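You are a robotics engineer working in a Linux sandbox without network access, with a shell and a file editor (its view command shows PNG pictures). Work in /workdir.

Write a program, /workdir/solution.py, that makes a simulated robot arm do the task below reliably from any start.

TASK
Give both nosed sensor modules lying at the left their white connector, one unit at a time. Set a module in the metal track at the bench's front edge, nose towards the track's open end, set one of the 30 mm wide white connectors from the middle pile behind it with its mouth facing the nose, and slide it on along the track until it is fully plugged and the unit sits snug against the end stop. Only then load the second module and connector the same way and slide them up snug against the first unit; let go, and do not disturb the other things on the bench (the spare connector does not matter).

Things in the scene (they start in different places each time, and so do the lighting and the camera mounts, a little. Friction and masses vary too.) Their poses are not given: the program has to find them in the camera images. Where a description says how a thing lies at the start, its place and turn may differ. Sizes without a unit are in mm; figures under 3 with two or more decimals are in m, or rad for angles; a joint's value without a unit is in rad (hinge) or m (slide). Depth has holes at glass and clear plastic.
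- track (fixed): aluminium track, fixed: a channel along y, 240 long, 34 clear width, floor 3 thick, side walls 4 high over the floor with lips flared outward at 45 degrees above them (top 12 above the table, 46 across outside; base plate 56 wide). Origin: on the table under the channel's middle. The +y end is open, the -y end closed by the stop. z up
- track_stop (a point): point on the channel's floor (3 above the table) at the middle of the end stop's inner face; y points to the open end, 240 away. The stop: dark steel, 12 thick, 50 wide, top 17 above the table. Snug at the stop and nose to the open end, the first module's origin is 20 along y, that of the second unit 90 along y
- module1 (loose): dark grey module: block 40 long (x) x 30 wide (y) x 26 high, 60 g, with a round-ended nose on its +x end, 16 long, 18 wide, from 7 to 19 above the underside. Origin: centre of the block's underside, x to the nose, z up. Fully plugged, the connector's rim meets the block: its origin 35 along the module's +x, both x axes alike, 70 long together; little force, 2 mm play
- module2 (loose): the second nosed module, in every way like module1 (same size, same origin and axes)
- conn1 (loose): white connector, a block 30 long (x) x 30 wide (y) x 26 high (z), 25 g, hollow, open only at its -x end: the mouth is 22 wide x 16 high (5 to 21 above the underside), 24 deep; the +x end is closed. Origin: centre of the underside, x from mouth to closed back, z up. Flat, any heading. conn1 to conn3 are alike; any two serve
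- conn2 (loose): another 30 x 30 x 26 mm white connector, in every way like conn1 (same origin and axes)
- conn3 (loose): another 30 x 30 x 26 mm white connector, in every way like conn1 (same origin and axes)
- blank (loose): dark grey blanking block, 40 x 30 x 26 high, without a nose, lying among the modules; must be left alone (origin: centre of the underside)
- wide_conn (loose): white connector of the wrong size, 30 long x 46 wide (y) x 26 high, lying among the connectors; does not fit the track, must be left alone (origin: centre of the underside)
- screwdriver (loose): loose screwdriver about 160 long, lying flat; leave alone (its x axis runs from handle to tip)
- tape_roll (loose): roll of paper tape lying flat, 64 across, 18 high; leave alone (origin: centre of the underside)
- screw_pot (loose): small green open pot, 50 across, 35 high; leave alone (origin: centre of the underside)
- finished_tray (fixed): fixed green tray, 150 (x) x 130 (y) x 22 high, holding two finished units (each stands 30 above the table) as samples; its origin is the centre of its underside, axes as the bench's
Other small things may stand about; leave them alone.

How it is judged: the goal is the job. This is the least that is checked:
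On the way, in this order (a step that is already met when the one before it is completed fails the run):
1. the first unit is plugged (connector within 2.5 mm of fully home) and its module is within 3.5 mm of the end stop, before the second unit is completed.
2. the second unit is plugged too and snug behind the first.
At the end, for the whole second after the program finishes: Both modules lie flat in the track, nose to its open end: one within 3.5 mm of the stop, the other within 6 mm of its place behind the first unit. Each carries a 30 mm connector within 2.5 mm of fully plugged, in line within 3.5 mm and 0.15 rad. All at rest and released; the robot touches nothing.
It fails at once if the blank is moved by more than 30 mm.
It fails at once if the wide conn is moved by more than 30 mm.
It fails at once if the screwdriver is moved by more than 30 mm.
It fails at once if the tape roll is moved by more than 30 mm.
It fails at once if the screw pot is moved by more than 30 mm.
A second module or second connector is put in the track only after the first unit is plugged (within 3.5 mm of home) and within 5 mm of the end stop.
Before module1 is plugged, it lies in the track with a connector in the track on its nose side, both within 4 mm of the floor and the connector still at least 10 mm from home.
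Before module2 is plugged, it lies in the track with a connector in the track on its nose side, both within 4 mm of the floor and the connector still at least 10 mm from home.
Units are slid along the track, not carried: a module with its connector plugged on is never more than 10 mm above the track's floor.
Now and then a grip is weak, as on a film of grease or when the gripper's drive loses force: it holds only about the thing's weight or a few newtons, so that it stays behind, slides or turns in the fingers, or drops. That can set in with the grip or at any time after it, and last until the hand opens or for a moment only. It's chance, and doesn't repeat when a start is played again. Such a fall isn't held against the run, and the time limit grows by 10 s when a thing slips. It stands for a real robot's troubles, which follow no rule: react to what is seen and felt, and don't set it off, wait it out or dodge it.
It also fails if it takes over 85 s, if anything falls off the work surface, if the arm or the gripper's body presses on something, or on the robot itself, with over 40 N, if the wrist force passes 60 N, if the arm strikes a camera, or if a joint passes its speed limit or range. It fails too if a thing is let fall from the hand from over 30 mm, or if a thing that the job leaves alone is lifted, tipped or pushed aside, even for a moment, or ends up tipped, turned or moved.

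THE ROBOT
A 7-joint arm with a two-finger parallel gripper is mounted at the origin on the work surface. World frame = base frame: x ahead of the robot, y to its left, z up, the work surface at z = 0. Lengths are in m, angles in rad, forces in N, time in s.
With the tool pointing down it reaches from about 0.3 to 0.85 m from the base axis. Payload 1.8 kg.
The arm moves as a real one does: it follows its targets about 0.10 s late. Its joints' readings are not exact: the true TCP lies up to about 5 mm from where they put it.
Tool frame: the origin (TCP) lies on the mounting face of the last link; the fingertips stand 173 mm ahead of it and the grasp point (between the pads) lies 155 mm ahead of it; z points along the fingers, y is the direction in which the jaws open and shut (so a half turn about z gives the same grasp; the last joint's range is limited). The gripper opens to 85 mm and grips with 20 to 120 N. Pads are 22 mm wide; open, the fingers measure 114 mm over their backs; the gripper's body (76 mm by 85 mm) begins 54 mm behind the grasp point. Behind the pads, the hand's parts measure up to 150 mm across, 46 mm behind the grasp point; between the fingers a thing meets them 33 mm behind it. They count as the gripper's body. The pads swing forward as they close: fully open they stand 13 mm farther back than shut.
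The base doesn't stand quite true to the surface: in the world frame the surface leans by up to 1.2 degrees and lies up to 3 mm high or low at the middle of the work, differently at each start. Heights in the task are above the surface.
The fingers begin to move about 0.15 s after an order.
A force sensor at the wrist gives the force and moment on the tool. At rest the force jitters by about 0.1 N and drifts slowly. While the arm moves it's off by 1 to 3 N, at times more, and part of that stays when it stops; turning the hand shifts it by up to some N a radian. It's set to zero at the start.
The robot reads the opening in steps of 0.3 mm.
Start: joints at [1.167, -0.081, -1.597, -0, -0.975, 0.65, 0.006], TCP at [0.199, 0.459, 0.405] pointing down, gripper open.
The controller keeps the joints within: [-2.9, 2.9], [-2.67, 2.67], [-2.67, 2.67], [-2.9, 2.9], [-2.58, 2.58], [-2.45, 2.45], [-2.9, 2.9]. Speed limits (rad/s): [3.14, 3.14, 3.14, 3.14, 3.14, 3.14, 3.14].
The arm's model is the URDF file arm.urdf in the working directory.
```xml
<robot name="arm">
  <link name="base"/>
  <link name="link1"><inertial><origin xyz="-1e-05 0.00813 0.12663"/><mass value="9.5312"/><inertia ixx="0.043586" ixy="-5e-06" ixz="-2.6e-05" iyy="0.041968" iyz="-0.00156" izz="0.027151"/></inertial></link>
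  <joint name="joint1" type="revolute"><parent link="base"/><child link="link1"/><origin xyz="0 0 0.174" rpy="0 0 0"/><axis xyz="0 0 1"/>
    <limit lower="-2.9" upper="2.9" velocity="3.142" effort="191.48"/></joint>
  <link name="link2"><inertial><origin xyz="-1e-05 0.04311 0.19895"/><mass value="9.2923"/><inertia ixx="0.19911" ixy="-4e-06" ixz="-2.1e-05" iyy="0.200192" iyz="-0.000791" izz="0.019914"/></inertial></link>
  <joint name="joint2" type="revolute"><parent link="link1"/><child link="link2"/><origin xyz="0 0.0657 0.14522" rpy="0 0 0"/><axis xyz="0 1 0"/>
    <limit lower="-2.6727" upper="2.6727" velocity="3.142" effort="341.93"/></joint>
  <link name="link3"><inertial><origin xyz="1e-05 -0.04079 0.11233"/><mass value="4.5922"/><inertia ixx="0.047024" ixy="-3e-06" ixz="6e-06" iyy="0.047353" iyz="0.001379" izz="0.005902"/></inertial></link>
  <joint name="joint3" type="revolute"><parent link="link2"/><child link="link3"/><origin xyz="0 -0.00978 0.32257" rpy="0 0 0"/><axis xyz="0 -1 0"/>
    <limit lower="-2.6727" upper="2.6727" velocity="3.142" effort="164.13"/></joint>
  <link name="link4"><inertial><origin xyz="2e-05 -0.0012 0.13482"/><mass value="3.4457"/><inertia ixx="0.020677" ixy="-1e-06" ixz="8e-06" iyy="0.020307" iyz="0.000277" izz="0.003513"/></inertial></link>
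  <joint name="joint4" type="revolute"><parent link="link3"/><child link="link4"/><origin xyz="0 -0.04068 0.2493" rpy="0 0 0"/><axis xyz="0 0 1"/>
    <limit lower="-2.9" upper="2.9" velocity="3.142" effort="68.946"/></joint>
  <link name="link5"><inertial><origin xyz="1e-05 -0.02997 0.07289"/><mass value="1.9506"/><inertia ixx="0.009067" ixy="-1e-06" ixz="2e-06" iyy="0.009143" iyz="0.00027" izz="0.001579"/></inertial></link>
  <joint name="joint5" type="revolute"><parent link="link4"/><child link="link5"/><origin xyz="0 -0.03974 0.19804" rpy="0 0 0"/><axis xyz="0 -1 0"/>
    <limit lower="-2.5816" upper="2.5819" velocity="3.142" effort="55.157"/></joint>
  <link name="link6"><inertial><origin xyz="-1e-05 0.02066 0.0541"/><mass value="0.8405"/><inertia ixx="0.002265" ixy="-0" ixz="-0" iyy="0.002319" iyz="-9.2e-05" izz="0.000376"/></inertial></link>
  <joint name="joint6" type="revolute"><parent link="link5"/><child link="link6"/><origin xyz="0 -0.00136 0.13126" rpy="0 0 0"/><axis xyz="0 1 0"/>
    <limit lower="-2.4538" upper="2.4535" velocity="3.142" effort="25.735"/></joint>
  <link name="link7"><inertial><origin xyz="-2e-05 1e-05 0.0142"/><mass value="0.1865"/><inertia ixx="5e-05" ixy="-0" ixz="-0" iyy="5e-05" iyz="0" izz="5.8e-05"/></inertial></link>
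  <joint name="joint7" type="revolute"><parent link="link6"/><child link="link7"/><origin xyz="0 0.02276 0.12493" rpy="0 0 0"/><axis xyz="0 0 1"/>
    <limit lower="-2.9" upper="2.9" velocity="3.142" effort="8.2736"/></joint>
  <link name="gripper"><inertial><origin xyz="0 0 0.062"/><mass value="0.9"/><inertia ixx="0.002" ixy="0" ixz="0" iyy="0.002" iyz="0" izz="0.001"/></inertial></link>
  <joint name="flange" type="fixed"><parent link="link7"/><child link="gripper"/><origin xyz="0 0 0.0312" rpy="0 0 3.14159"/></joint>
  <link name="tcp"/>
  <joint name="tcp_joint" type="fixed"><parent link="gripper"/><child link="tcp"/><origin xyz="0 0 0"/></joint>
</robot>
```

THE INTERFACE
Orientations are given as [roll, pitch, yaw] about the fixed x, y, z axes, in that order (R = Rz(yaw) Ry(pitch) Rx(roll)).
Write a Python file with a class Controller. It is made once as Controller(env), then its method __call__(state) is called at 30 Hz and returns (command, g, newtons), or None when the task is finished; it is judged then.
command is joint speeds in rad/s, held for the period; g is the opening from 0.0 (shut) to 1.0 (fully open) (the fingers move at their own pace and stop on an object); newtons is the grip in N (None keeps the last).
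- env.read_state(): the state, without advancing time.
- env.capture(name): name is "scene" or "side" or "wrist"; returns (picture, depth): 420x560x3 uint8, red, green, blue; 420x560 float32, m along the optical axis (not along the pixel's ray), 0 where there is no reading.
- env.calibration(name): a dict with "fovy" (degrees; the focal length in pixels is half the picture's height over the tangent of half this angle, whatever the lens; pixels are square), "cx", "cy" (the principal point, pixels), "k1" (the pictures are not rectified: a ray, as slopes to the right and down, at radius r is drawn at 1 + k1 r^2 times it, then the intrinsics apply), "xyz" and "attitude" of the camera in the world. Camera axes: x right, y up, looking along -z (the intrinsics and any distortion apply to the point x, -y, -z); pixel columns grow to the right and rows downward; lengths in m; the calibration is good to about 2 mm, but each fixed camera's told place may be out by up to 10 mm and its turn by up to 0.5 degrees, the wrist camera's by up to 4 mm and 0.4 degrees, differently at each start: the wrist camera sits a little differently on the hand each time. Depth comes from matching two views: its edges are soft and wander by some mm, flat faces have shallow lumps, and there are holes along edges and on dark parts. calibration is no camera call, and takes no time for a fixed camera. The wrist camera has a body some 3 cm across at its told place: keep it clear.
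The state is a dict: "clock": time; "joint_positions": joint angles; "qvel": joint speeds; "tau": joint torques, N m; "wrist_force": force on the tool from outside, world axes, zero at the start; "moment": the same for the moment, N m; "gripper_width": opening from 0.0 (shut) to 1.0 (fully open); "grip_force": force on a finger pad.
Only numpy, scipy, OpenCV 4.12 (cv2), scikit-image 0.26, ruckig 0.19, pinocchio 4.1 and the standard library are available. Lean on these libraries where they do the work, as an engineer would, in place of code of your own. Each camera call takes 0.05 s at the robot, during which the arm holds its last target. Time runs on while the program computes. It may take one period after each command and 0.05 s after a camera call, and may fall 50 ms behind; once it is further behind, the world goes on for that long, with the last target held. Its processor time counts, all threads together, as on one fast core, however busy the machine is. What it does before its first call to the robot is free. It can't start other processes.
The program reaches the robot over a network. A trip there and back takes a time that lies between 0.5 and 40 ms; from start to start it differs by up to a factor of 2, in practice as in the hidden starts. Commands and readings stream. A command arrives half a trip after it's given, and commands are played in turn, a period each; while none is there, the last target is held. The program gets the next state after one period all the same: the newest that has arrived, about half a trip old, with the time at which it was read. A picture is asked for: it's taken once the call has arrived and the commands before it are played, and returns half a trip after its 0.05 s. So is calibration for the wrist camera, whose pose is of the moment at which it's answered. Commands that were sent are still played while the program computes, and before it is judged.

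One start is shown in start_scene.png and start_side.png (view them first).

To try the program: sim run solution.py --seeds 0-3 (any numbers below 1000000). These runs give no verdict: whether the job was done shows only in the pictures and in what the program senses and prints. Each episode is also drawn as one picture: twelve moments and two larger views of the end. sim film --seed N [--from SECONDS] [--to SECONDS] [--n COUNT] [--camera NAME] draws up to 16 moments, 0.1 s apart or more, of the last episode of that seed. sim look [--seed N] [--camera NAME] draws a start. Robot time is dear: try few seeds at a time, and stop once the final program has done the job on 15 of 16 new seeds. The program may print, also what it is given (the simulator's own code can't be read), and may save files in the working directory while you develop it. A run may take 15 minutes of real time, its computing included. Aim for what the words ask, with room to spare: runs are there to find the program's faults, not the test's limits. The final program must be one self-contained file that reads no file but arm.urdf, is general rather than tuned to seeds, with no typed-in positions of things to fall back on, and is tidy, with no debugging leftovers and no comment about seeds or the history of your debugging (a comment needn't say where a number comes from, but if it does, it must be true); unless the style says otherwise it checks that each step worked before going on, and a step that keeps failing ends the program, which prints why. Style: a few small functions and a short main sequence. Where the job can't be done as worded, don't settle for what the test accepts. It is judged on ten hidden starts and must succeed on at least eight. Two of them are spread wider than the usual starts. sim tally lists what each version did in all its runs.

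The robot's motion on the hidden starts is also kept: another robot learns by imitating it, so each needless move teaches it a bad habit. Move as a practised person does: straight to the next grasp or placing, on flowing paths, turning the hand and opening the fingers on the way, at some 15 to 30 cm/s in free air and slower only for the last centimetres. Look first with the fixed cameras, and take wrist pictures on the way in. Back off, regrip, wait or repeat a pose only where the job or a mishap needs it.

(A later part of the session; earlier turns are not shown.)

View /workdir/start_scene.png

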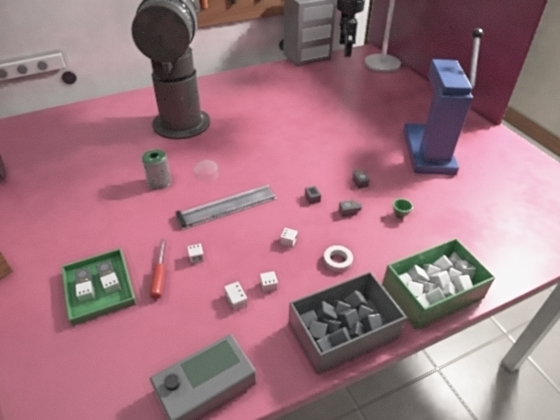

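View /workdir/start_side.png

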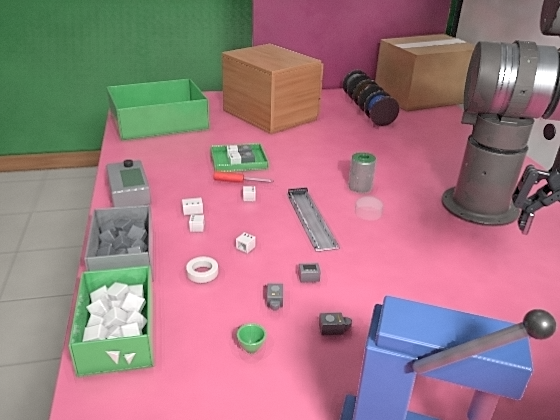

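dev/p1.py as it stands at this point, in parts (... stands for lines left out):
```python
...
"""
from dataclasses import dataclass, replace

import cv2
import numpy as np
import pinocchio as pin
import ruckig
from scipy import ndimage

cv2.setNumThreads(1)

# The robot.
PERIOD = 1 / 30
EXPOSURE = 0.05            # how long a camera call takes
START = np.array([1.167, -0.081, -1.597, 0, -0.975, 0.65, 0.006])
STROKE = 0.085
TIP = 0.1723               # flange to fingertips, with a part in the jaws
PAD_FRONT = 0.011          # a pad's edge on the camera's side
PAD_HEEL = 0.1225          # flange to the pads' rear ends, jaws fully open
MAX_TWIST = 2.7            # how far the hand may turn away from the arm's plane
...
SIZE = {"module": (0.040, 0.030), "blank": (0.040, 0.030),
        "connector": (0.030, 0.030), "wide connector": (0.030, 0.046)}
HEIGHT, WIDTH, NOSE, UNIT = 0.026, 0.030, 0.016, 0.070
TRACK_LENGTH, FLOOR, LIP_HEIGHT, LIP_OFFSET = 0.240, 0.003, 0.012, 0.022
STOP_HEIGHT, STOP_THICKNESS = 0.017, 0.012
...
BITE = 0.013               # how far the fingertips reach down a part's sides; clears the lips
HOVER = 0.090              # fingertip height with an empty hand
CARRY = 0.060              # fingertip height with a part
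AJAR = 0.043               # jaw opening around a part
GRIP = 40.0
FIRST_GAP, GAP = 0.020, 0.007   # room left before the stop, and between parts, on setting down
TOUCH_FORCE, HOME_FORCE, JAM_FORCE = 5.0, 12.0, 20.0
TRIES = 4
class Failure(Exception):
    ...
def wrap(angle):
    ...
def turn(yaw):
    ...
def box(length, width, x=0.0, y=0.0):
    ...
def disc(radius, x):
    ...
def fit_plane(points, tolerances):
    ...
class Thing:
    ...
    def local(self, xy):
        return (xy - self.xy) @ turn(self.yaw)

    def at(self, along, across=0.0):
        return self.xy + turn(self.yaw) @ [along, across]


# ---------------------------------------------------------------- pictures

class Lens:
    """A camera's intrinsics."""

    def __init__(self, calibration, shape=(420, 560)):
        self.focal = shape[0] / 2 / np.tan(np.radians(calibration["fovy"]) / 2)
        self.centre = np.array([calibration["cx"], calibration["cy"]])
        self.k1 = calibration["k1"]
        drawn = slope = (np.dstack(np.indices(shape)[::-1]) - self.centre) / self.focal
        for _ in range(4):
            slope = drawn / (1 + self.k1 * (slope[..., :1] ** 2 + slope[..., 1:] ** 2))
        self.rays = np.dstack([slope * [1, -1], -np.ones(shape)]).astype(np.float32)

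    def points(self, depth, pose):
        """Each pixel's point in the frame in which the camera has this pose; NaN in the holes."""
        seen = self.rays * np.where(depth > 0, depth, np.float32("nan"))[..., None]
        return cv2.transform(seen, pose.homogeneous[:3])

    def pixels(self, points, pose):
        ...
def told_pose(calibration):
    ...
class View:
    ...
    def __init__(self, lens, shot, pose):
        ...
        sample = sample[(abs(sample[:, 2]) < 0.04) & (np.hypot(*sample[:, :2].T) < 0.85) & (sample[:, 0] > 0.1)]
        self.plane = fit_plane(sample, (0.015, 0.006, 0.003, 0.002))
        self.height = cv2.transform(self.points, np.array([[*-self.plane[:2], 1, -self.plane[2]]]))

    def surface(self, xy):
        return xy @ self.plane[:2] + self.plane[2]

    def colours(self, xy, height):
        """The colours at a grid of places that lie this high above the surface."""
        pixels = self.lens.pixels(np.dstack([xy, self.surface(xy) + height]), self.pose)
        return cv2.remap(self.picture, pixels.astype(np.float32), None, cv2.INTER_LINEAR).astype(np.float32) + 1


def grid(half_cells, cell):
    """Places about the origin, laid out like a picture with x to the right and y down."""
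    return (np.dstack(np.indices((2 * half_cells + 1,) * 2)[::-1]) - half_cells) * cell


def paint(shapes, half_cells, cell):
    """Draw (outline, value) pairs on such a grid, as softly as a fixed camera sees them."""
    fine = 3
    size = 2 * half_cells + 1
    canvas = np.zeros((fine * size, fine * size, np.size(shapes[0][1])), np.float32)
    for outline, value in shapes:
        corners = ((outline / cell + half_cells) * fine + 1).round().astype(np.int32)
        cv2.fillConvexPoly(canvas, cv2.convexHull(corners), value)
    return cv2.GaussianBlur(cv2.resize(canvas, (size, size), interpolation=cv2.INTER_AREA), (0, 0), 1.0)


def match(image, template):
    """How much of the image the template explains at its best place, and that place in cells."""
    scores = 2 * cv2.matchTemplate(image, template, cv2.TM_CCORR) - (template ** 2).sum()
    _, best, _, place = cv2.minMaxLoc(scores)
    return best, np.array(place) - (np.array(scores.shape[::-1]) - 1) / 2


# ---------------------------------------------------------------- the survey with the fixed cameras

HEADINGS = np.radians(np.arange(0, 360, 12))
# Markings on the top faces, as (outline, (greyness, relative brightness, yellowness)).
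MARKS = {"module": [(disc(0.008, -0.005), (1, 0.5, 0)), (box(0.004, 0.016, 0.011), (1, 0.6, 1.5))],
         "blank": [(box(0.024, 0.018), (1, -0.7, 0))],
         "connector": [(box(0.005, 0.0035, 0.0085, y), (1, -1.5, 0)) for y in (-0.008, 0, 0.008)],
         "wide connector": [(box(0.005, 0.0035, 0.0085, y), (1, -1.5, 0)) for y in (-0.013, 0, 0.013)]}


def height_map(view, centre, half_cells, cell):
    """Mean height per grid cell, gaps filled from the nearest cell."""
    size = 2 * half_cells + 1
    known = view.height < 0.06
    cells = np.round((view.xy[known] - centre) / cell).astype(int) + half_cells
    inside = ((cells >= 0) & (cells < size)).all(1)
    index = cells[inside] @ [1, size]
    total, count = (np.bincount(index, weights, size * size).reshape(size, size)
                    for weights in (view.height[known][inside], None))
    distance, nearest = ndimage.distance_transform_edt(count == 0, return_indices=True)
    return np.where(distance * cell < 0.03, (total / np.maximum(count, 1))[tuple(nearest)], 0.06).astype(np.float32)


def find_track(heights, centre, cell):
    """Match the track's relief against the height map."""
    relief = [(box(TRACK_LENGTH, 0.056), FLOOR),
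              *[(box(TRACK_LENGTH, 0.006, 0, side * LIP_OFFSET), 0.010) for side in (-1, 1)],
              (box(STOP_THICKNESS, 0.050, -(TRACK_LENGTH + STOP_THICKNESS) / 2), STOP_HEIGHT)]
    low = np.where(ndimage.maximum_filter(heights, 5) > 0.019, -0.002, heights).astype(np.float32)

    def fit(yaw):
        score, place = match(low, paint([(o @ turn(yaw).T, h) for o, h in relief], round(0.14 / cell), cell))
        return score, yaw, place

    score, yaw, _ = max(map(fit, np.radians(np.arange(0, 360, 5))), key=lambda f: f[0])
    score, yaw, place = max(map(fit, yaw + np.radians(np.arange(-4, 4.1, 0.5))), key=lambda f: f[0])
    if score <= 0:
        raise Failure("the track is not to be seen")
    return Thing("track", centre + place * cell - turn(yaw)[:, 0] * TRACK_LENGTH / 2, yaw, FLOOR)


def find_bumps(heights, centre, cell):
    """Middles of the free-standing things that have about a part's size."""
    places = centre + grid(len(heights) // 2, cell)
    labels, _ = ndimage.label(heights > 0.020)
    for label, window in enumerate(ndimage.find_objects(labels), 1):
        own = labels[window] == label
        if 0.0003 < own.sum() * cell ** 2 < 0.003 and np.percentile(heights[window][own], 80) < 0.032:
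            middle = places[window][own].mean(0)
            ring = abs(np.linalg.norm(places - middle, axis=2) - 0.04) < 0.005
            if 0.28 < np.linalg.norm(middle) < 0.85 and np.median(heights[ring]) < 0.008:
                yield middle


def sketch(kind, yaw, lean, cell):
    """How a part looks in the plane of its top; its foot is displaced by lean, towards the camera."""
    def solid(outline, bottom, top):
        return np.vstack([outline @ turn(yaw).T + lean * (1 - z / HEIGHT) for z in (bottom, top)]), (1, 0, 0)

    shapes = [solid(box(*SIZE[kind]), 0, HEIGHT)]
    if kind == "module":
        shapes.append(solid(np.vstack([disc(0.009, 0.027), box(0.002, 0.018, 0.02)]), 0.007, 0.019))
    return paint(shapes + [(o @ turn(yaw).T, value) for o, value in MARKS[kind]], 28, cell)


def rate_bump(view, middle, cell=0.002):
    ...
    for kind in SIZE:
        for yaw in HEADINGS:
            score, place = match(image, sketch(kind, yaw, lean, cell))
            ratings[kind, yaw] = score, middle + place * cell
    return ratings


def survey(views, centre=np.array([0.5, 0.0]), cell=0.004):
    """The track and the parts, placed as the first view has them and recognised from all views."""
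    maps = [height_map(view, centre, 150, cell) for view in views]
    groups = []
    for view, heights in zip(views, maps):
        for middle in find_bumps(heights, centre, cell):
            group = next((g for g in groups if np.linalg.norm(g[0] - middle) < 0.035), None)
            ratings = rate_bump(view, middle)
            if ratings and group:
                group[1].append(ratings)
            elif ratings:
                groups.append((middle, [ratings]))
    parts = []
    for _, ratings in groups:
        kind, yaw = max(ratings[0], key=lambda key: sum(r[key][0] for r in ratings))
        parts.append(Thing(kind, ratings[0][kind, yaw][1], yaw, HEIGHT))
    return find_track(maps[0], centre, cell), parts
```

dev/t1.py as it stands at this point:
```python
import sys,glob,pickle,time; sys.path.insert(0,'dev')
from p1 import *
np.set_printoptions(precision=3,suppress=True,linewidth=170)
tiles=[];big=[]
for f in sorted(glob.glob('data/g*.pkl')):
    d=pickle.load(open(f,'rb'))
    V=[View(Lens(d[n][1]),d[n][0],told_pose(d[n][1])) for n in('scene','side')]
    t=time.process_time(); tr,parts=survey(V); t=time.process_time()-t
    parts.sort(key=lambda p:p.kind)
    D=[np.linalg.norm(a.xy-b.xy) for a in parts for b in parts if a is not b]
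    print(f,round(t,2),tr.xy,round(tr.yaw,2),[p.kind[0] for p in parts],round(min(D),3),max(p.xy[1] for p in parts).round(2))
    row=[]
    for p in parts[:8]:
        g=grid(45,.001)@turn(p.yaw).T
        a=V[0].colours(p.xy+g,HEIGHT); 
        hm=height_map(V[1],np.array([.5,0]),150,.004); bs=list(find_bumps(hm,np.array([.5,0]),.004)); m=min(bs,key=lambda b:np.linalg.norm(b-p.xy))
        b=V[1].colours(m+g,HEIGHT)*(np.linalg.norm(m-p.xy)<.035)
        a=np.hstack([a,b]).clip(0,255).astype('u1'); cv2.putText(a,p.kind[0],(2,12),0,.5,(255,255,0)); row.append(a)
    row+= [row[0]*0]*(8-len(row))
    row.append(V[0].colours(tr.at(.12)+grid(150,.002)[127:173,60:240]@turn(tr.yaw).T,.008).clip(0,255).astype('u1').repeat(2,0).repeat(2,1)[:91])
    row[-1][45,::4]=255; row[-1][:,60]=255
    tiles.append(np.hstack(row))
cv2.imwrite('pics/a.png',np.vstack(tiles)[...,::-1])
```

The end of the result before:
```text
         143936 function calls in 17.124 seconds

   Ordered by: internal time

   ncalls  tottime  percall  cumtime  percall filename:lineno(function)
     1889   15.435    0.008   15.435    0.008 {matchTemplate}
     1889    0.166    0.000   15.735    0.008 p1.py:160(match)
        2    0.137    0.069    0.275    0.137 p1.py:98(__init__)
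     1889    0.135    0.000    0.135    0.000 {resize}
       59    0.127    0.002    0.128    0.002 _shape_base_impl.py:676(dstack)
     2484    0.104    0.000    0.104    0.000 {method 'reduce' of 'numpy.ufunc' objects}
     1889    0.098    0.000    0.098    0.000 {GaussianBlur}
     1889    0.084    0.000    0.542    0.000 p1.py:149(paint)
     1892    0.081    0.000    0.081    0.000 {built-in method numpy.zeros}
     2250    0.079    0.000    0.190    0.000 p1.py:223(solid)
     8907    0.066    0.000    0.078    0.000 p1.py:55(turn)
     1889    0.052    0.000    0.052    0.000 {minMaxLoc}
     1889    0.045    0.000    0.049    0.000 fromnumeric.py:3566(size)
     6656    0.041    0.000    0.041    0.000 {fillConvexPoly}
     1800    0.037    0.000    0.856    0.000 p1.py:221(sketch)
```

```bash
cd /workdir; python - <<'E'
s=open('dev/p1.py').read()
def rep(a,b,new):
    global s
    i=s.index(a); j=s.index(b,i); s=s[:i]+new+s[j:]
rep('        drawn = slope =','    def points','''        right, down = (np.indices(shape)[::-1] - self.centre[:, None, None]).astype(np.float32) / float(self.focal)
        stretch = 1
        for _ in range(4):
            stretch = 1 + float(self.k1) * (right ** 2 + down ** 2) / stretch ** 2
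        self.rays = cv2.merge([right / stretch, -down / stretch, -np.ones_like(right)])

''')
rep('    def colours','def grid','''    def sample(self, layer, xy, height):
        """A layer (picture or height) as seen at a grid of places this high above the surface."""
        pixels = self.lens.pixels(np.dstack([xy, self.surface(xy) + height]), self.pose)
        return cv2.remap(layer, pixels.astype(np.float32), None, cv2.INTER_LINEAR).astype(np.float32)


''')
rep('def paint','# ------------','''def paint(shapes, half_cells, cell):
    """Draw (outline, value) pairs on such a grid, as softly as a fixed camera sees them."""
    size = 2 * half_cells + 1
    canvas = np.zeros((2 * size, 2 * size, np.size(shapes[0][1])), np.float32)
    for outline, value in shapes:
        corners = ((outline / cell + half_cells) * 2 + 0.5).round().astype(np.int32)
        cv2.fillConvexPoly(canvas, cv2.convexHull(corners), value)
    return cv2.GaussianBlur(cv2.resize(canvas, (size, size), interpolation=cv2.INTER_AREA), (5, 5), 0.8)


''')
rep('HEADINGS =','def height_map','''HEADINGS = np.radians(np.arange(0, 360, 15))
WHITE = ("connector", "wide connector")
# Markings on the top faces, as (outline, (relative brightness, yellowness)).
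MARKS = {"module": [(disc(0.007, -0.005), (0.6, 0)), (box(0.003, 0.015, 0.011), (0.6, 1.0))],
         "blank": [(box(0.023, 0.017), (-0.8, 0))],
         "connector": [(box(0.004, 0.002, 0.0085, y), (-1.5, 0)) for y in (-0.008, 0, 0.008)],
         "wide connector": [(box(0.004, 0.002, 0.0085, y), (-1.5, 0)) for y in (-0.013, 0, 0.013)]}


''')
rep('    low = np.where','    score, yaw, _','''    tall = ndimage.maximum_filter(heights, 9) > 0.021
    low = np.where(tall, np.minimum(heights, 0.002), heights)
    reach = round(0.14 / cell)

    def fit(yaw):
        template = paint([(outline @ turn(yaw).T, h) for outline, h in relief], reach, cell)
        template -= 0.3 * paint([(box(0.27, 0.09) @ turn(yaw).T, template.max())], reach, cell)
        _, score, _, corner = cv2.minMaxLoc(cv2.matchTemplate(low, template, cv2.TM_CCORR))
        return score / (template ** 2).sum(), yaw, np.array(corner) + reach - len(low) // 2

''')
s=s.replace('np.arange(0, 360, 5)','np.arange(0, 360, 8)').replace('np.arange(-4, 4.1, 0.5)','np.arange(-5, 5.1, 1)').replace('if score <= 0:','if score <= 0.2:')
rep('def sketch','def survey','''def sketch(kind, yaw, lean, half_cells, cell):
    """How a part looks in the plane of its top, where its foot is displaced by lean.

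    The layers are greyness, relative height, relative brightness and yellowness.
    """
    def solid(outline, bottom, top, level):
        rims = [outline @ turn(yaw).T + lean * (0.6 - z / HEIGHT) for z in (bottom, top)]
        return np.vstack(rims), (1, level / HEIGHT, 0, 0)

    block = box(*np.subtract(SIZE[kind], cell / 2))
    shapes = [solid(block, 0, HEIGHT, HEIGHT / 2)]
    if kind == "module":
        shapes.append(solid(np.vstack([disc(0.0085, 0.027), box(0.002, 0.017, 0.02)]), 0.007, 0.019, 0.016))
    shapes.append(solid(block, HEIGHT, HEIGHT, 0.9 * HEIGHT))
    shapes += [(solid(outline, HEIGHT, HEIGHT, 0)[0], (1, 1, *value)) for outline, value in MARKS[kind]]
    return paint(shapes, half_cells, cell)


def rate_bump(view, middle, cell=0.0025, half_cells=20, play=4):
    """{(kind, yaw): (score, place)} for every way to explain a bump's looks; empty if it is coloured."""
    lean = (view.pose.translation[:2] - middle) * HEIGHT / view.pose.translation[2]
    places = middle + 0.4 * lean + grid(half_cells + play, cell)
    top = np.linalg.norm(places - middle, axis=2) < 0.013
    colours = view.sample(view.picture, places, HEIGHT) + 1
    brightness = colours.mean(2)
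    chroma = colours - brightness[..., None]
    own, bench = np.percentile(brightness[top], 65), np.median(brightness)
    if np.linalg.norm(np.median(chroma[top], 0)) > 0.25 * own:
        return {}
    tint = np.median(chroma, (0, 1))
    trust = min(1.0, np.linalg.norm(tint) / 50)        # glare washes the colours out
    layers = np.dstack([np.clip(1 - chroma @ tint / (tint @ tint + 1), 0, 1),
                        np.nan_to_num(view.sample(view.height, places, HEIGHT) / HEIGHT, nan=0.9).clip(0, 1),
                        (2 * brightness / own - 2).clip(-1, 0.6),
                        (4 * (chroma[..., 1] - chroma[..., 2]) / own).clip(-1, 1)]).astype(np.float32)
    keys = [(kind, yaw) for kind in SIZE for yaw in HEADINGS]
    sketches = np.array([sketch(*key, lean, half_cells, cell).ravel() for key in keys])
    windows = sliding_window_view(layers, (2 * half_cells + 1,) * 2 + (4,)).reshape(-1, sketches.shape[1])
    scores = 2 * sketches @ windows.T - (sketches ** 2).sum(1, keepdims=True)
    whiteness = 300 * trust * np.clip(np.log(own / bench) - 0.05, -0.2, 0.2)
    shifts = grid(play, cell).reshape(-1, 2)
    return {key: (trust * (score.max() + (whiteness if key[0] in WHITE else -whiteness)), middle + shifts[score.argmax()])
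            for key, score in zip(keys, scores)}


''')
s=s.replace('from scipy import ndimage','from numpy.lib.stride_tricks import sliding_window_view\nfrom scipy import ndimage')
s=s.replace('''        if 0.0003 < own.sum() * cell ** 2 < 0.003 and np.percentile(heights[window][own], 80) < 0.032:''','''        if 0.0003 < own.sum() * cell ** 2 < 0.003 and np.percentile(heights[window][own], 90) < 0.031:''')
s=s.replace('''        parts.append(Thing(kind, ratings[0][kind, yaw][1], yaw, HEIGHT))''','''        parts.append(Thing(kind, ratings[0][kind, yaw][1], yaw, HEIGHT)); parts[-1].dbg=[[int(max(r[k,y][0] for y in HEADINGS)) for k in SIZE] for r in ratings]''')
open('dev/p1.py','w').write(s)
t=open('dev/t1.py').read()
t=t.replace('V[0].colours(','V[0].sample(V[0].picture,').replace('V[1].colours(','V[1].sample(V[1].picture,').replace("    row=[]\n","    row=[];print('    ',*[p.dbg for p in parts])\n")
open('dev/t1.py','w').write(t)
E
OMP_NUM_THREADS=1 python dev/t1.py
```

View /workdir/pics/a.png

```text
Traceback (most recent call last):
  File "/workdir/dev/t1.py", line 8, in <module>
    t=time.process_time(); tr,parts=survey(V); t=time.process_time()-t
                                    ~~~~~~^^^
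  File "/workdir/dev/p1.py", line 281, in survey
    return find_track(maps[0], centre, cell), parts
           ~~~~~~~~~~^^^^^^^^^^^^^^^^^^^^^^^
  File "/workdir/dev/p1.py", line 200, in find_track
    score, yaw, _ = max(map(fit, np.radians(np.arange(0, 360, 8))), key=lambda f: f[0])
                    ~~~^^^^^^^^^^^^^^^^^^^^^^^^^^^^^^^^^^^^^^^^^^^^^^^^^^^^^^^^^^^^^^^^
  File "/workdir/dev/p1.py", line 196, in fit
    template -= 0.3 * paint([(box(0.27, 0.09) @ turn(yaw).T, template.max())], reach, cell)
                      ~~~~~^^^^^^^^^^^^^^^^^^^^^^^^^^^^^^^^^^^^^^^^^^^^^^^^^^^^^^^^^^^^^^^^
  File "/workdir/dev/p1.py", line 157, in paint
    cv2.fillConvexPoly(canvas, cv2.convexHull(corners), value)
    ~~~~~~~~~~~~~~~~~~^^^^^^^^^^^^^^^^^^^^^^^^^^^^^^^^^^^^^^^^
cv2.error: OpenCV(4.12.0) :-1: error: (-5:Bad argument) in function 'fillConvexPoly'
> Overload resolution failed:
>  - Scalar value for argument 'color' is not numeric
>  - Scalar value for argument 'color' is not numeric
```

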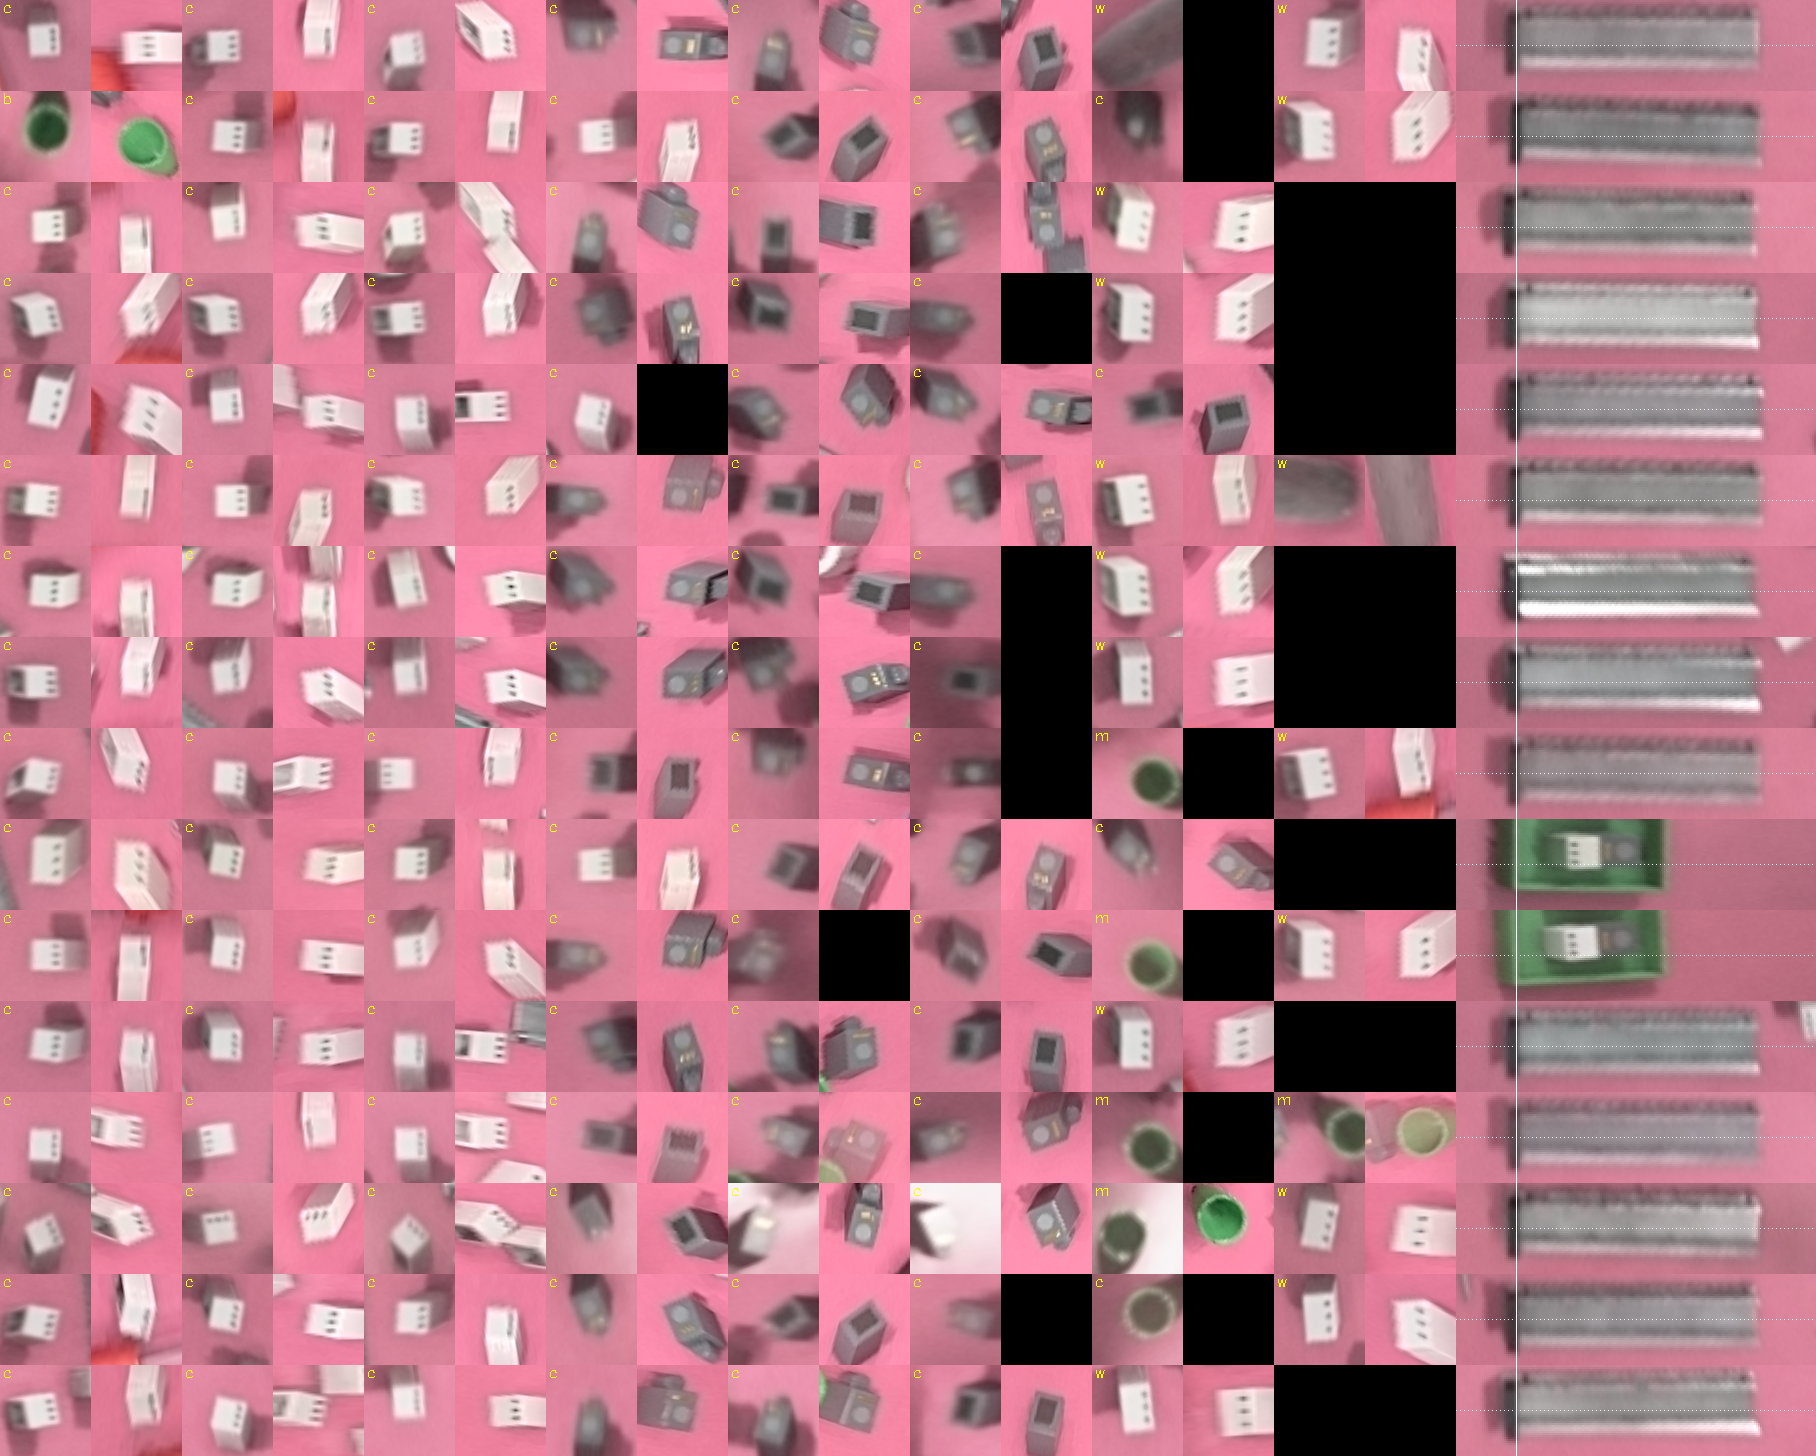

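```bash
cd /workdir; python - <<'E'
s=open('dev/p1.py').read()
s=s.replace('''        template -= 0.3 * paint([(box(0.27, 0.09) @ turn(yaw).T, template.max())], reach, cell)
''','''        margin = paint([(box(0.28, 0.09) @ turn(yaw).T, 1.0)], reach, cell)
        template -= margin * template.sum() / margin.sum()
''').replace('reach = round(0.14 / cell)','reach = round(0.15 / cell)').replace("    if score <= 0.2:","    print(round(score,2),end=' ')\n    if score <= 0.2:")
open('dev/p1.py','w').write(s)
E
OMP_NUM_THREADS=1 python dev/t1.py
```

View /workdir/pics/a.png

```text
27.5 data/g0.pkl 0.71 [0.822 0.168] 1.55 ['b', 'c', 'c', 'c', 'm', 'm', 'm', 'm', 'w'] 0.079 0.39
     [[303, 357, 251, 215], [437, 440, 343, 310]] [[134, 145, 315, 276], [263, 263, 427, 384]] [[123, 139, 313, 255], [276, 276, 440, 409]] [[178, 182, 349, 315], [258, 254, 437, 373]] [[455, 415, 281, 392]] [[363, 342, 255, 256], [474, 460, 365, 375]] [[386, 367, 294, 305], [557, 527, 400, 439]] [[527, 494, 411, 453]] [[298, 283, 403, 440], [479, 455, 562, 617]]
32.33 data/g1.pkl 0.88 [0.826 0.172] 1.59 ['b', 'b', 'c', 'c', 'c', 'm', 'm', 'w'] 0.095 0.43
     [[435, 470, 344, 330], [439, 440, 344, 308]] [[648, 752, 543, 584]] [[146, 169, 339, 286], [235, 219, 388, 352]] [[155, 171, 344, 289], [239, 239, 395, 368]] [[118, 132, 301, 250], [241, 237, 409, 363]] [[449, 424, 346, 376], [506, 479, 359, 389]] [[298, 290, 296, 286]] [[376, 354, 458, 517], [397, 380, 483, 537]]
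29.09 data/g2.pkl 0.65 [0.826 0.168] 1.59 ['b', 'c', 'c', 'c', 'm', 'm', 'w'] 0.066 0.28
     [[317, 339, 234, 208], [669, 619, 466, 561]] [[121, 140, 312, 259], [410, 386, 492, 551]] [[180, 181, 338, 306], [278, 272, 440, 398]] [[173, 184, 352, 305], [378, 365, 500, 525]] [[424, 401, 295, 311], [608, 568, 424, 483]] [[381, 355, 370, 390], [526, 504, 431, 480]] [[392, 370, 476, 528], [549, 534, 616, 699]]
28.44 data/g2108.pkl 0.62 [0.834 0.164] 1.59 ['b', 'c', 'c', 'c', 'm', 'm', 'm', 'w', 'w'] 0.102 0.54
     [[451, 496, 351, 360], [413, 399, 311, 291]] [[146, 167, 345, 275], [234, 233, 412, 354]] [[183, 204, 371, 311], [288, 280, 454, 399]] [[150, 166, 339, 281], [292, 267, 419, 432]] [[483, 450, 320, 356], [497, 482, 382, 391]] [[442, 428, 324, 332]] [[718, 691, 533, 602]] [[335, 319, 421, 474], [447, 428, 530, 580]] [[237, 212, 184, 273]]
29.98 data/g24632.pkl 0.62 [0.822 0.168] 1.55 ['b', 'b', 'c', 'c', 'c', 'm', 'm', 'w'] 0.091 0.36
     [[343, 362, 266, 234], [436, 461, 353, 325]] [[717, 733, 560, 613]] [[121, 132, 310, 255], [243, 240, 400, 369]] [[180, 195, 358, 312], [204, 201, 365, 308]] [[161, 171, 349, 283]] [[474, 453, 340, 360], [535, 503, 372, 417]] [[512, 489, 366, 401], [469, 453, 344, 355]] [[315, 303, 427, 456], [463, 456, 556, 608]]
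29.84 data/g26445.pkl 0.66 [0.814 0.156] 1.55 ['b', 'c', 'c', 'c', 'm', 'm', 'm', 'w'] 0.081 0.3
     [[346, 364, 257, 233], [330, 358, 254, 228]] [[145, 159, 332, 274], [187, 179, 355, 296]] [[146, 163, 330, 281], [243, 237, 396, 358]] [[189, 198, 366, 321], [204, 201, 383, 325]] [[405, 386, 290, 290], [431, 415, 313, 320]] [[431, 399, 294, 311], [349, 342, 274, 281]] [[654, 602, 468, 622]] [[339, 333, 427, 493], [397, 374, 513, 527]]
27.22 data/g3.pkl 0.73 [0.801 0.203] 1.13 ['b', 'c', 'c', 'c', 'm', 'm', 'w'] 0.083 0.3
     [[422, 437, 334, 303], [407, 454, 333, 300]] [[174, 191, 365, 303], [338, 322, 442, 466]] [[213, 227, 397, 340], [257, 265, 399, 375]] [[163, 166, 345, 290], [304, 306, 454, 405]] [[463, 450, 342, 346], [566, 546, 420, 452]] [[402, 388, 298, 288]] [[403, 387, 478, 549], [430, 407, 526, 556]]
28.98 data/g4.pkl 0.79 [0.822 0.164] 1.55 ['b', 'c', 'c', 'c', 'm', 'm', 'w'] 0.091 0.42
     [[250, 271, 220, 182]] [[133, 153, 336, 261], [248, 248, 410, 372]] [[161, 176, 348, 290], [250, 266, 437, 373]] [[167, 178, 341, 297], [252, 260, 427, 373]] [[466, 438, 333, 348], [564, 541, 412, 453]] [[433, 422, 307, 316], [486, 475, 359, 388]] [[351, 335, 455, 489], [471, 470, 574, 635]]
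25.22 data/g5.pkl 0.7 [0.818 0.176] 1.55 ['b', 'b', 'c', 'c', 'c', 'm', 'm', 'w'] 0.117 0.41
     [[336, 376, 247, 260], [395, 405, 301, 283]] [[641, 641, 497, 525]] [[157, 168, 339, 292], [235, 231, 408, 352]] [[170, 182, 353, 306], [156, 151, 335, 277]] [[148, 157, 320, 284], [206, 204, 373, 332]] [[273, 265, 257, 240], [389, 376, 310, 303]] [[257, 230, 196, 184]] [[291, 283, 393, 441], [369, 354, 487, 502]]
27.74 data/g50493.pkl 0.66 [0.911 0.489] 4.28 ['b', 'c', 'c', 'c', 'm', 'm', 'm', 'w'] 0.095 0.36
     [[343, 351, 252, 225], [323, 315, 224, 201]] [[136, 155, 330, 267], [221, 219, 383, 333]] [[152, 168, 336, 289], [192, 186, 350, 299]] [[155, 166, 324, 292], [215, 209, 375, 310]] [[380, 366, 279, 283], [387, 369, 273, 277]] [[293, 283, 302, 287], [398, 387, 304, 324]] [[542, 514, 433, 459]] [[347, 330, 441, 483], [292, 275, 419, 412]]
29.68 data/g51949.pkl 0.66 [0.826 0.172] 1.59 ['b', 'c', 'c', 'c', 'c', 'm', 'm', 'w'] 0.114 0.44
     [[330, 362, 245, 231], [446, 471, 363, 330]] [[140, 153, 320, 267], [199, 191, 373, 309]] [[121, 138, 317, 253], [234, 236, 396, 349]] [[114, 125, 300, 239], [240, 243, 423, 360]] [[167, 178, 257, 230]] [[300, 288, 206, 184], [526, 504, 370, 400]] [[662, 637, 488, 542]] [[301, 291, 402, 444], [450, 432, 540, 587]]
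25.88 data/g53682.pkl 0.69 [0.822 0.164] 1.55 ['b', 'c', 'c', 'c', 'm', 'm', 'w'] 0.088 0.32
     [[472, 546, 385, 391], [466, 495, 366, 358]] [[157, 174, 349, 286], [219, 212, 380, 341]] [[182, 195, 371, 307], [139, 141, 318, 255]] [[140, 146, 322, 263], [253, 245, 400, 368]] [[425, 401, 284, 307], [495, 484, 376, 377]] [[466, 454, 349, 370], [587, 538, 387, 463]] [[380, 365, 467, 521], [475, 458, 563, 625]]
29.25 data/g76354.pkl 0.85 [0.834 0.176] 1.59 ['b', 'c', 'c', 'c', 'm', 'm', 'm', 'w', 'w'] 0.036 0.36
     [[249, 251, 174, 132], [285, 318, 225, 180]] [[122, 136, 307, 262], [216, 203, 348, 289]] [[128, 138, 305, 255], [200, 199, 351, 313]] [[142, 149, 315, 274], [150, 153, 314, 245]] [[332, 316, 289, 278], [390, 341, 237, 326]] [[583, 549, 451, 478]] [[562, 534, 429, 470]] [[291, 288, 407, 436], [406, 391, 493, 545]] [[168, 159, 231, 213], [369, 363, 310, 334]]
31.43 data/g77716.pkl 0.69 [0.83 0.18] 1.59 ['b', 'c', 'c', 'c', 'm', 'm', 'm', 'w'] 0.073 0.42
     [[260, 262, 198, 173], [415, 447, 323, 303]] [[105, 118, 293, 239], [325, 294, 420, 460]] [[112, 125, 287, 247], [161, 167, 354, 277]] [[109, 118, 293, 241], [262, 256, 405, 397]] [[48, 37, 66, 40], [455, 445, 378, 390]] [[21, 16, 39, 20], [489, 472, 376, 407]] [[179, 160, 147, 152]] [[246, 233, 373, 384], [335, 340, 477, 489]]
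31.06 data/g8377.pkl 1.11 [0.818 0.172] 1.55 ['b', 'c', 'c', 'c', 'm', 'm', 'm', 'm', 'w'] 0.088 0.39
     [[307, 340, 237, 206], [386, 389, 292, 271]] [[126, 145, 322, 256], [318, 309, 475, 444]] [[140, 145, 327, 269], [278, 281, 437, 402]] [[105, 121, 294, 238], [299, 289, 458, 421]] [[397, 382, 284, 299], [552, 534, 404, 438]] [[184, 174, 173, 145]] [[426, 407, 322, 321]] [[603, 542, 436, 577]] [[302, 282, 402, 443], [519, 504, 588, 663]]
28.73 data/g93572.pkl 1.04 [0.818 0.168] 1.55 ['b', 'c', 'c', 'c', 'm', 'm', 'w'] 0.079 0.35
     [[358, 419, 296, 258], [360, 346, 264, 233]] [[140, 150, 325, 261], [163, 148, 339, 273]] [[138, 155, 335, 270], [193, 181, 317, 259]] [[115, 122, 300, 244], [227, 231, 376, 337]] [[397, 376, 292, 282], [419, 393, 303, 288]] [[452, 437, 334, 338], [620, 581, 418, 522]] [[290, 275, 410, 422], [369, 377, 505, 524]]
```

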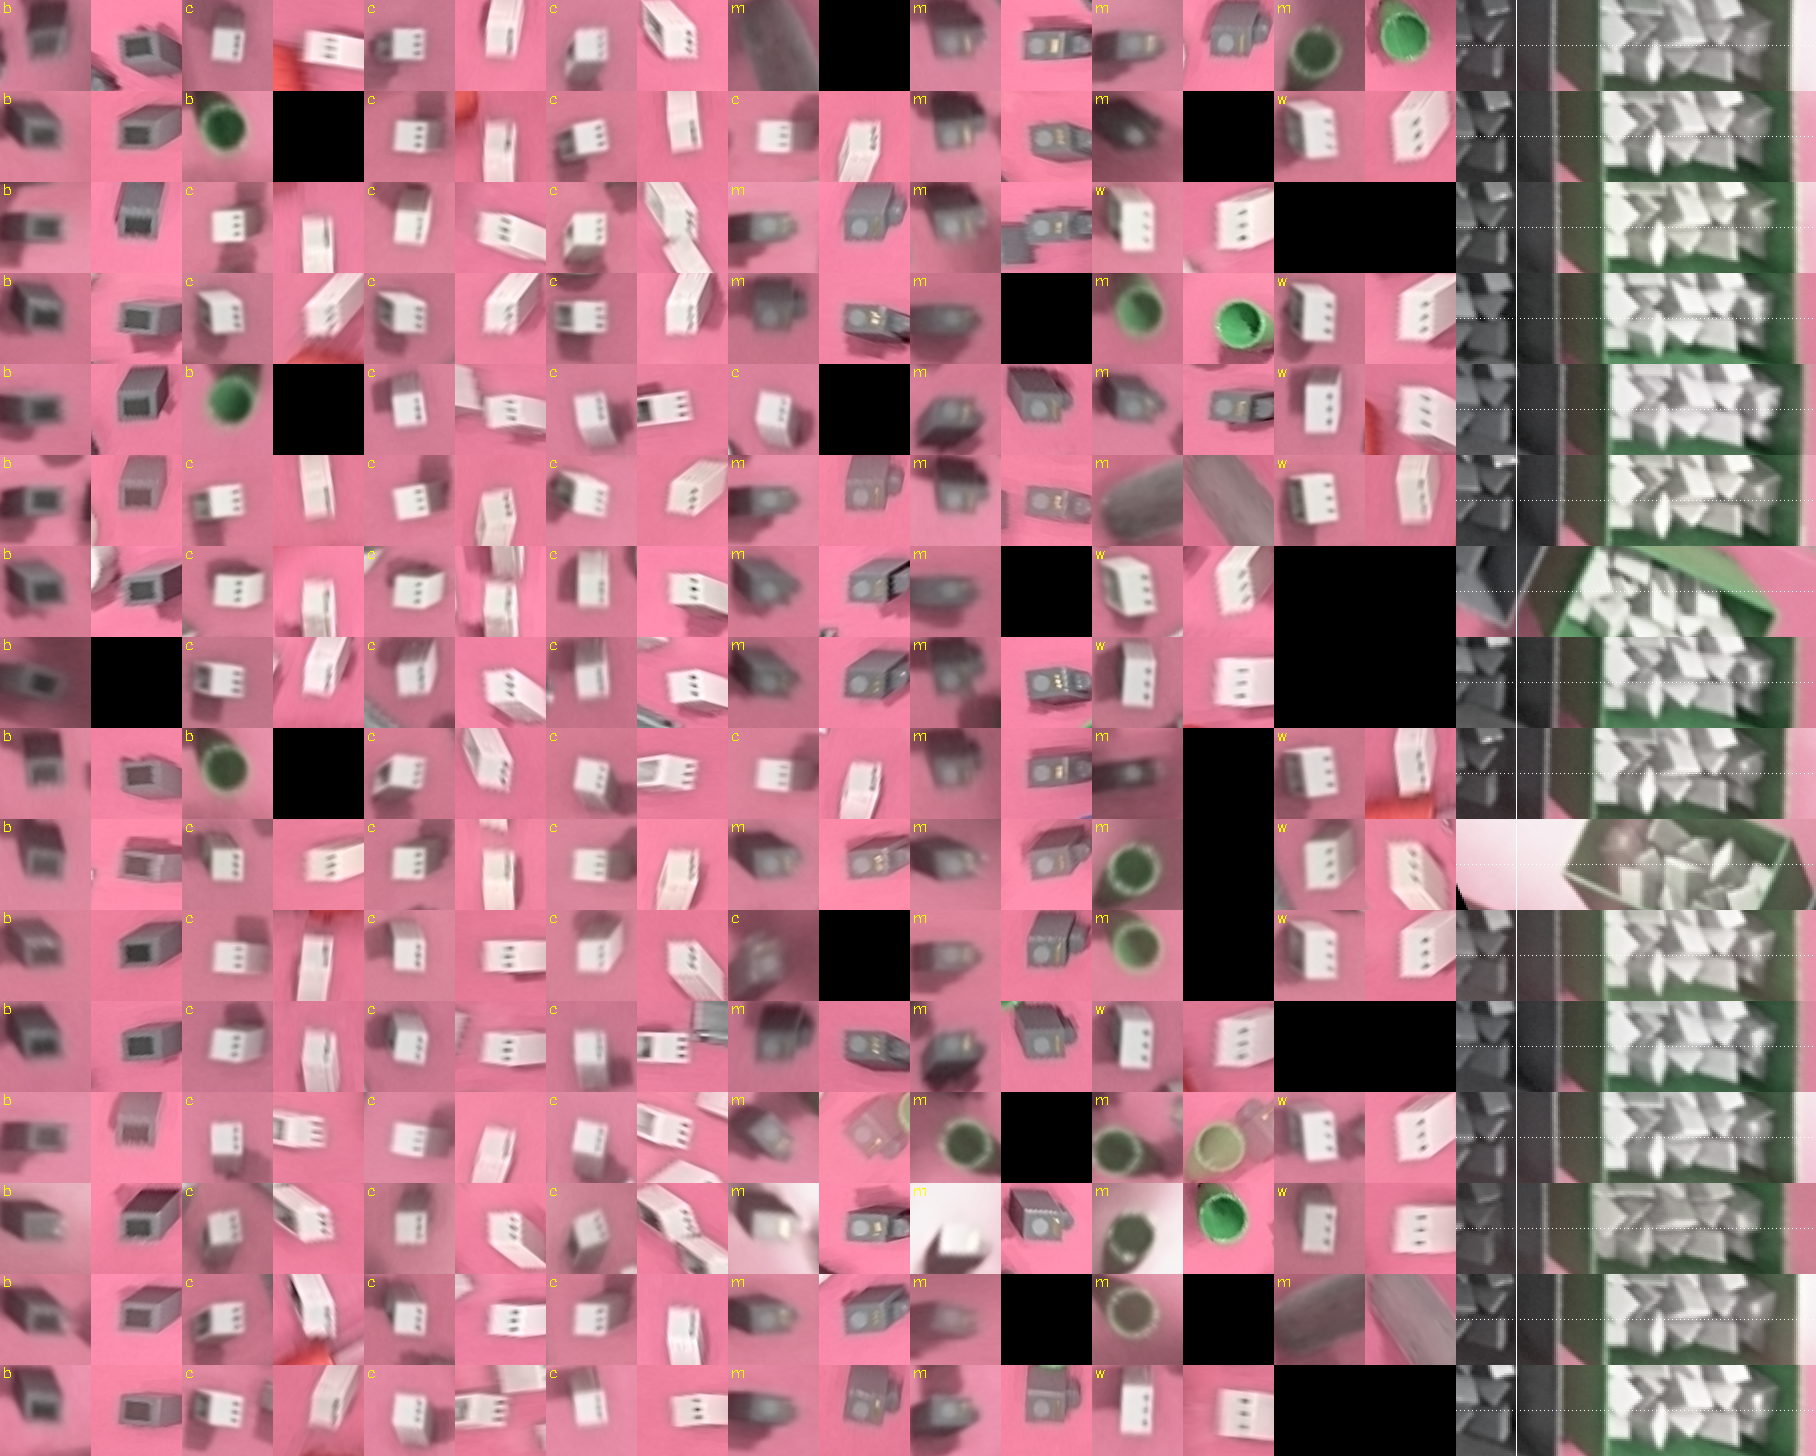

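```bash
cd /workdir; cat > dev/t3.py <<'E'
import sys,glob,pickle,time; sys.path.insert(0,'dev')
from p1 import *
np.set_printoptions(precision=3,suppress=True,linewidth=170)
R=[]
for f in sorted(glob.glob('data/g*.pkl')):
    d=pickle.load(open(f,'rb'))
    for n in('scene','side'):
        v=View(Lens(d[n][1]),d[n][0],told_pose(d[n][1])); c=np.array([.5,0]); hm=height_map(v,c,150,.004)
        for m in find_bumps(hm,c,.004):
            g=m+grid(4,.0025); h=v.sample(v.height,g,HEIGHT); col=v.sample(v.picture,g,HEIGHT).reshape(-1,3); col=np.median(col,0)
            R.append((np.mean(abs(h-.025)<.005),np.isnan(h).mean(),np.nanmedian(h)*1e3,np.linalg.norm(col/col.mean()-1),col.mean(),n=='side',*m))
R=np.array(R); print(len(R)); print(R[np.argsort(R[:,0]+R[:,1])][:75]); print(R[np.argsort(-R[:,1])][:10])
E
OMP_NUM_THREADS=1 python dev/t3.py 2>/dev/null
```

```text
278
[[  0.012   0.136 163.464   0.249 118.333   1.      0.326   0.547]
 [  0.049   0.259   6.498   0.634 147.667   1.      0.633  -0.179]
 [  0.333   0.     17.486   0.659 138.      1.      0.654  -0.214]
 [  0.358   0.012  16.425   0.63  150.      1.      0.62   -0.196]
 [  0.407   0.     18.892   0.637 131.      1.      0.624  -0.212]
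 [  0.37    0.099  17.072   0.161 199.333   1.      0.686  -0.103]
 [  0.432   0.037  18.556   0.199 180.667   1.      0.653  -0.014]
 [  0.247   0.235  16.394   0.683 140.      1.      0.654  -0.193]
 [  0.42    0.074  19.151   0.05  223.      1.      0.669   0.053]
 [  0.506   0.     20.185   0.069 223.667   1.      0.566   0.002]
 [  0.519   0.     20.421   0.046 221.667   1.      0.664  -0.014]
 [  0.531   0.     20.665   0.6   153.667   1.      0.645  -0.243]
 [  0.432   0.136  20.068   0.092 208.333   1.      0.679  -0.118]
 [  0.58    0.     21.342   0.128 207.      1.      0.616   0.028]
 [  0.321   0.272  19.394   0.63  140.      1.      0.634  -0.207]
 [  0.481   0.136  22.622   0.573 122.667   0.      0.663  -0.235]
 [  0.247   0.383  15.767   0.529 146.      1.      0.615  -0.196]
 [  0.63    0.     27.846   0.502 110.333   1.      0.605   0.39 ]
 [  0.543   0.099  20.693   0.703 136.      1.      0.651  -0.239]
 [  0.642   0.     25.931   0.499 134.333   1.      0.625   0.355]
 [  0.654   0.     26.44    0.491 142.      1.      0.613   0.344]
 [  0.654   0.     22.729   0.088 213.667   1.      0.562  -0.043]
 [  0.481   0.185  22.091   0.072 231.333   1.      0.661  -0.156]
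 [  0.617   0.049  23.243   0.062 230.333   1.      0.656   0.041]
 [  0.667   0.     21.652   0.05  225.      1.      0.602  -0.035]
 [  0.519   0.16   21.286   0.048 223.667   1.      0.569  -0.065]
 [  0.222   0.457  18.448   0.429 131.333   1.      0.626  -0.23 ]
 [  0.691   0.     23.879   0.645 112.      0.      0.61   -0.197]
 [  0.691   0.     24.238   0.038 235.667   1.      0.544   0.058]
 [  0.691   0.     22.04    0.671 115.      0.      0.591  -0.186]
 [  0.654   0.049  22.624   0.68  117.      0.      0.655  -0.217]
 [  0.667   0.037  26.793   0.484 121.      1.      0.614   0.37 ]
 [  0.704   0.     22.747   0.041 236.333   1.      0.565   0.116]
 [  0.593   0.111  27.955   0.458 126.667   1.      0.502   0.422]
 [  0.654   0.049  22.204   0.59  109.333   0.      0.592  -0.187]
 [  0.481   0.235  22.154   0.148 212.333   1.      0.624   0.101]
 [  0.716   0.     27.115   0.274  86.      0.      0.607   0.401]
 [  0.568   0.148  23.509   0.158 191.667   1.      0.513   0.111]
 [  0.716   0.     24.04    0.096 221.      1.      0.707  -0.084]
 [  0.716   0.     26.343   0.185  83.667   0.      0.646   0.381]
 [  0.037   0.679  13.29    0.434 158.333   1.      0.621  -0.199]
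 [  0.506   0.21   21.592   0.064 228.      1.      0.687  -0.179]
 [  0.704   0.012  23.819   0.024 223.667   0.      0.518   0.123]
 [  0.617   0.111  24.103   0.057 223.667   1.      0.564   0.071]
 [  0.691   0.037  28.379   0.172  71.667   0.      0.57    0.339]
 [  0.716   0.012  27.936   0.475 101.333   1.      0.62    0.312]
 [  0.691   0.037  22.833   0.608 125.667   0.      0.596  -0.209]
 [  0.704   0.025  28.02    0.381  68.667   0.      0.577   0.356]
 [  0.654   0.074  23.113   0.069 224.333   1.      0.677  -0.086]
 [  0.679   0.062  22.577   0.075 223.      1.      0.557  -0.099]
 [  0.728   0.012  23.829   0.096 226.667   1.      0.68   -0.129]
 [  0.741   0.     25.501   0.449 124.667   1.      0.609   0.356]
 [  0.741   0.012  25.685   0.036 236.      1.      0.524   0.152]
 [  0.63    0.123  28.067   0.47  109.667   1.      0.628   0.336]
 [  0.704   0.049  24.092   0.05  226.      0.      0.595   0.095]
 [  0.556   0.198  22.026   0.064 220.667   1.      0.631  -0.075]
 [  0.753   0.     25.105   0.056 235.333   1.      0.674  -0.128]
 [  0.753   0.     23.663   0.045 233.667   1.      0.666   0.001]
 [  0.704   0.049  23.851   0.053 228.333   1.      0.595   0.134]
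 [  0.704   0.049  26.272   0.464 110.667   1.      0.598   0.361]
 [  0.728   0.025  23.787   0.585 113.667   0.      0.637  -0.242]
 [  0.654   0.099  28.179   0.15   84.      0.      0.595   0.418]
 [  0.642   0.123  29.281   0.058 232.      1.      0.56   -0.045]
 [  0.642   0.123  26.968   0.366 136.333   1.      0.593   0.325]
 [  0.765   0.     24.451   0.075 222.333   1.      0.674  -0.047]
 [  0.42    0.358  21.848   0.051 217.      1.      0.599  -0.118]
 [  0.778   0.     24.659   0.634 114.      0.      0.649  -0.193]
 [  0.63    0.148  22.723   0.072 216.333   1.      0.711  -0.158]
 [  0.778   0.     25.43    0.102 223.667   1.      0.563   0.051]
 [  0.704   0.074  23.876   0.034 233.667   1.      0.639   0.077]
 [  0.753   0.025  24.018   0.54  117.333   0.      0.639  -0.209]
 [  0.778   0.     23.617   0.562 108.333   0.      0.661  -0.223]
 [  0.778   0.     24.002   0.618 111.      0.      0.63   -0.208]
 [  0.79    0.     23.774   0.039 223.      0.      0.659  -0.109]
 [  0.593   0.198  22.623   0.042 225.667   1.      0.69   -0.013]]
[[  0.      1.        nan   0.162  97.333   0.      0.28   -0.129]
 [  0.      1.        nan   0.139 139.333   1.      0.289  -0.129]
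 [  0.      1.        nan   0.155 145.      1.      0.282  -0.126]
 [  0.309   0.691  25.924   0.077 128.      0.      0.508   0.218]
 [  0.037   0.679  13.29    0.434 158.333   1.      0.621  -0.199]
 [  0.136   0.654  16.805   0.084 118.667   0.      0.411   0.212]
 [  0.284   0.642  24.997   0.134 140.      1.      0.395   0.22 ]
 [  0.309   0.642  23.964   0.14   93.333   0.      0.412   0.436]
 [  0.272   0.63   22.733   0.231 167.      1.      0.586   0.253]
 [  0.383   0.617  27.097   0.171 147.      1.      0.512   0.228]]
```

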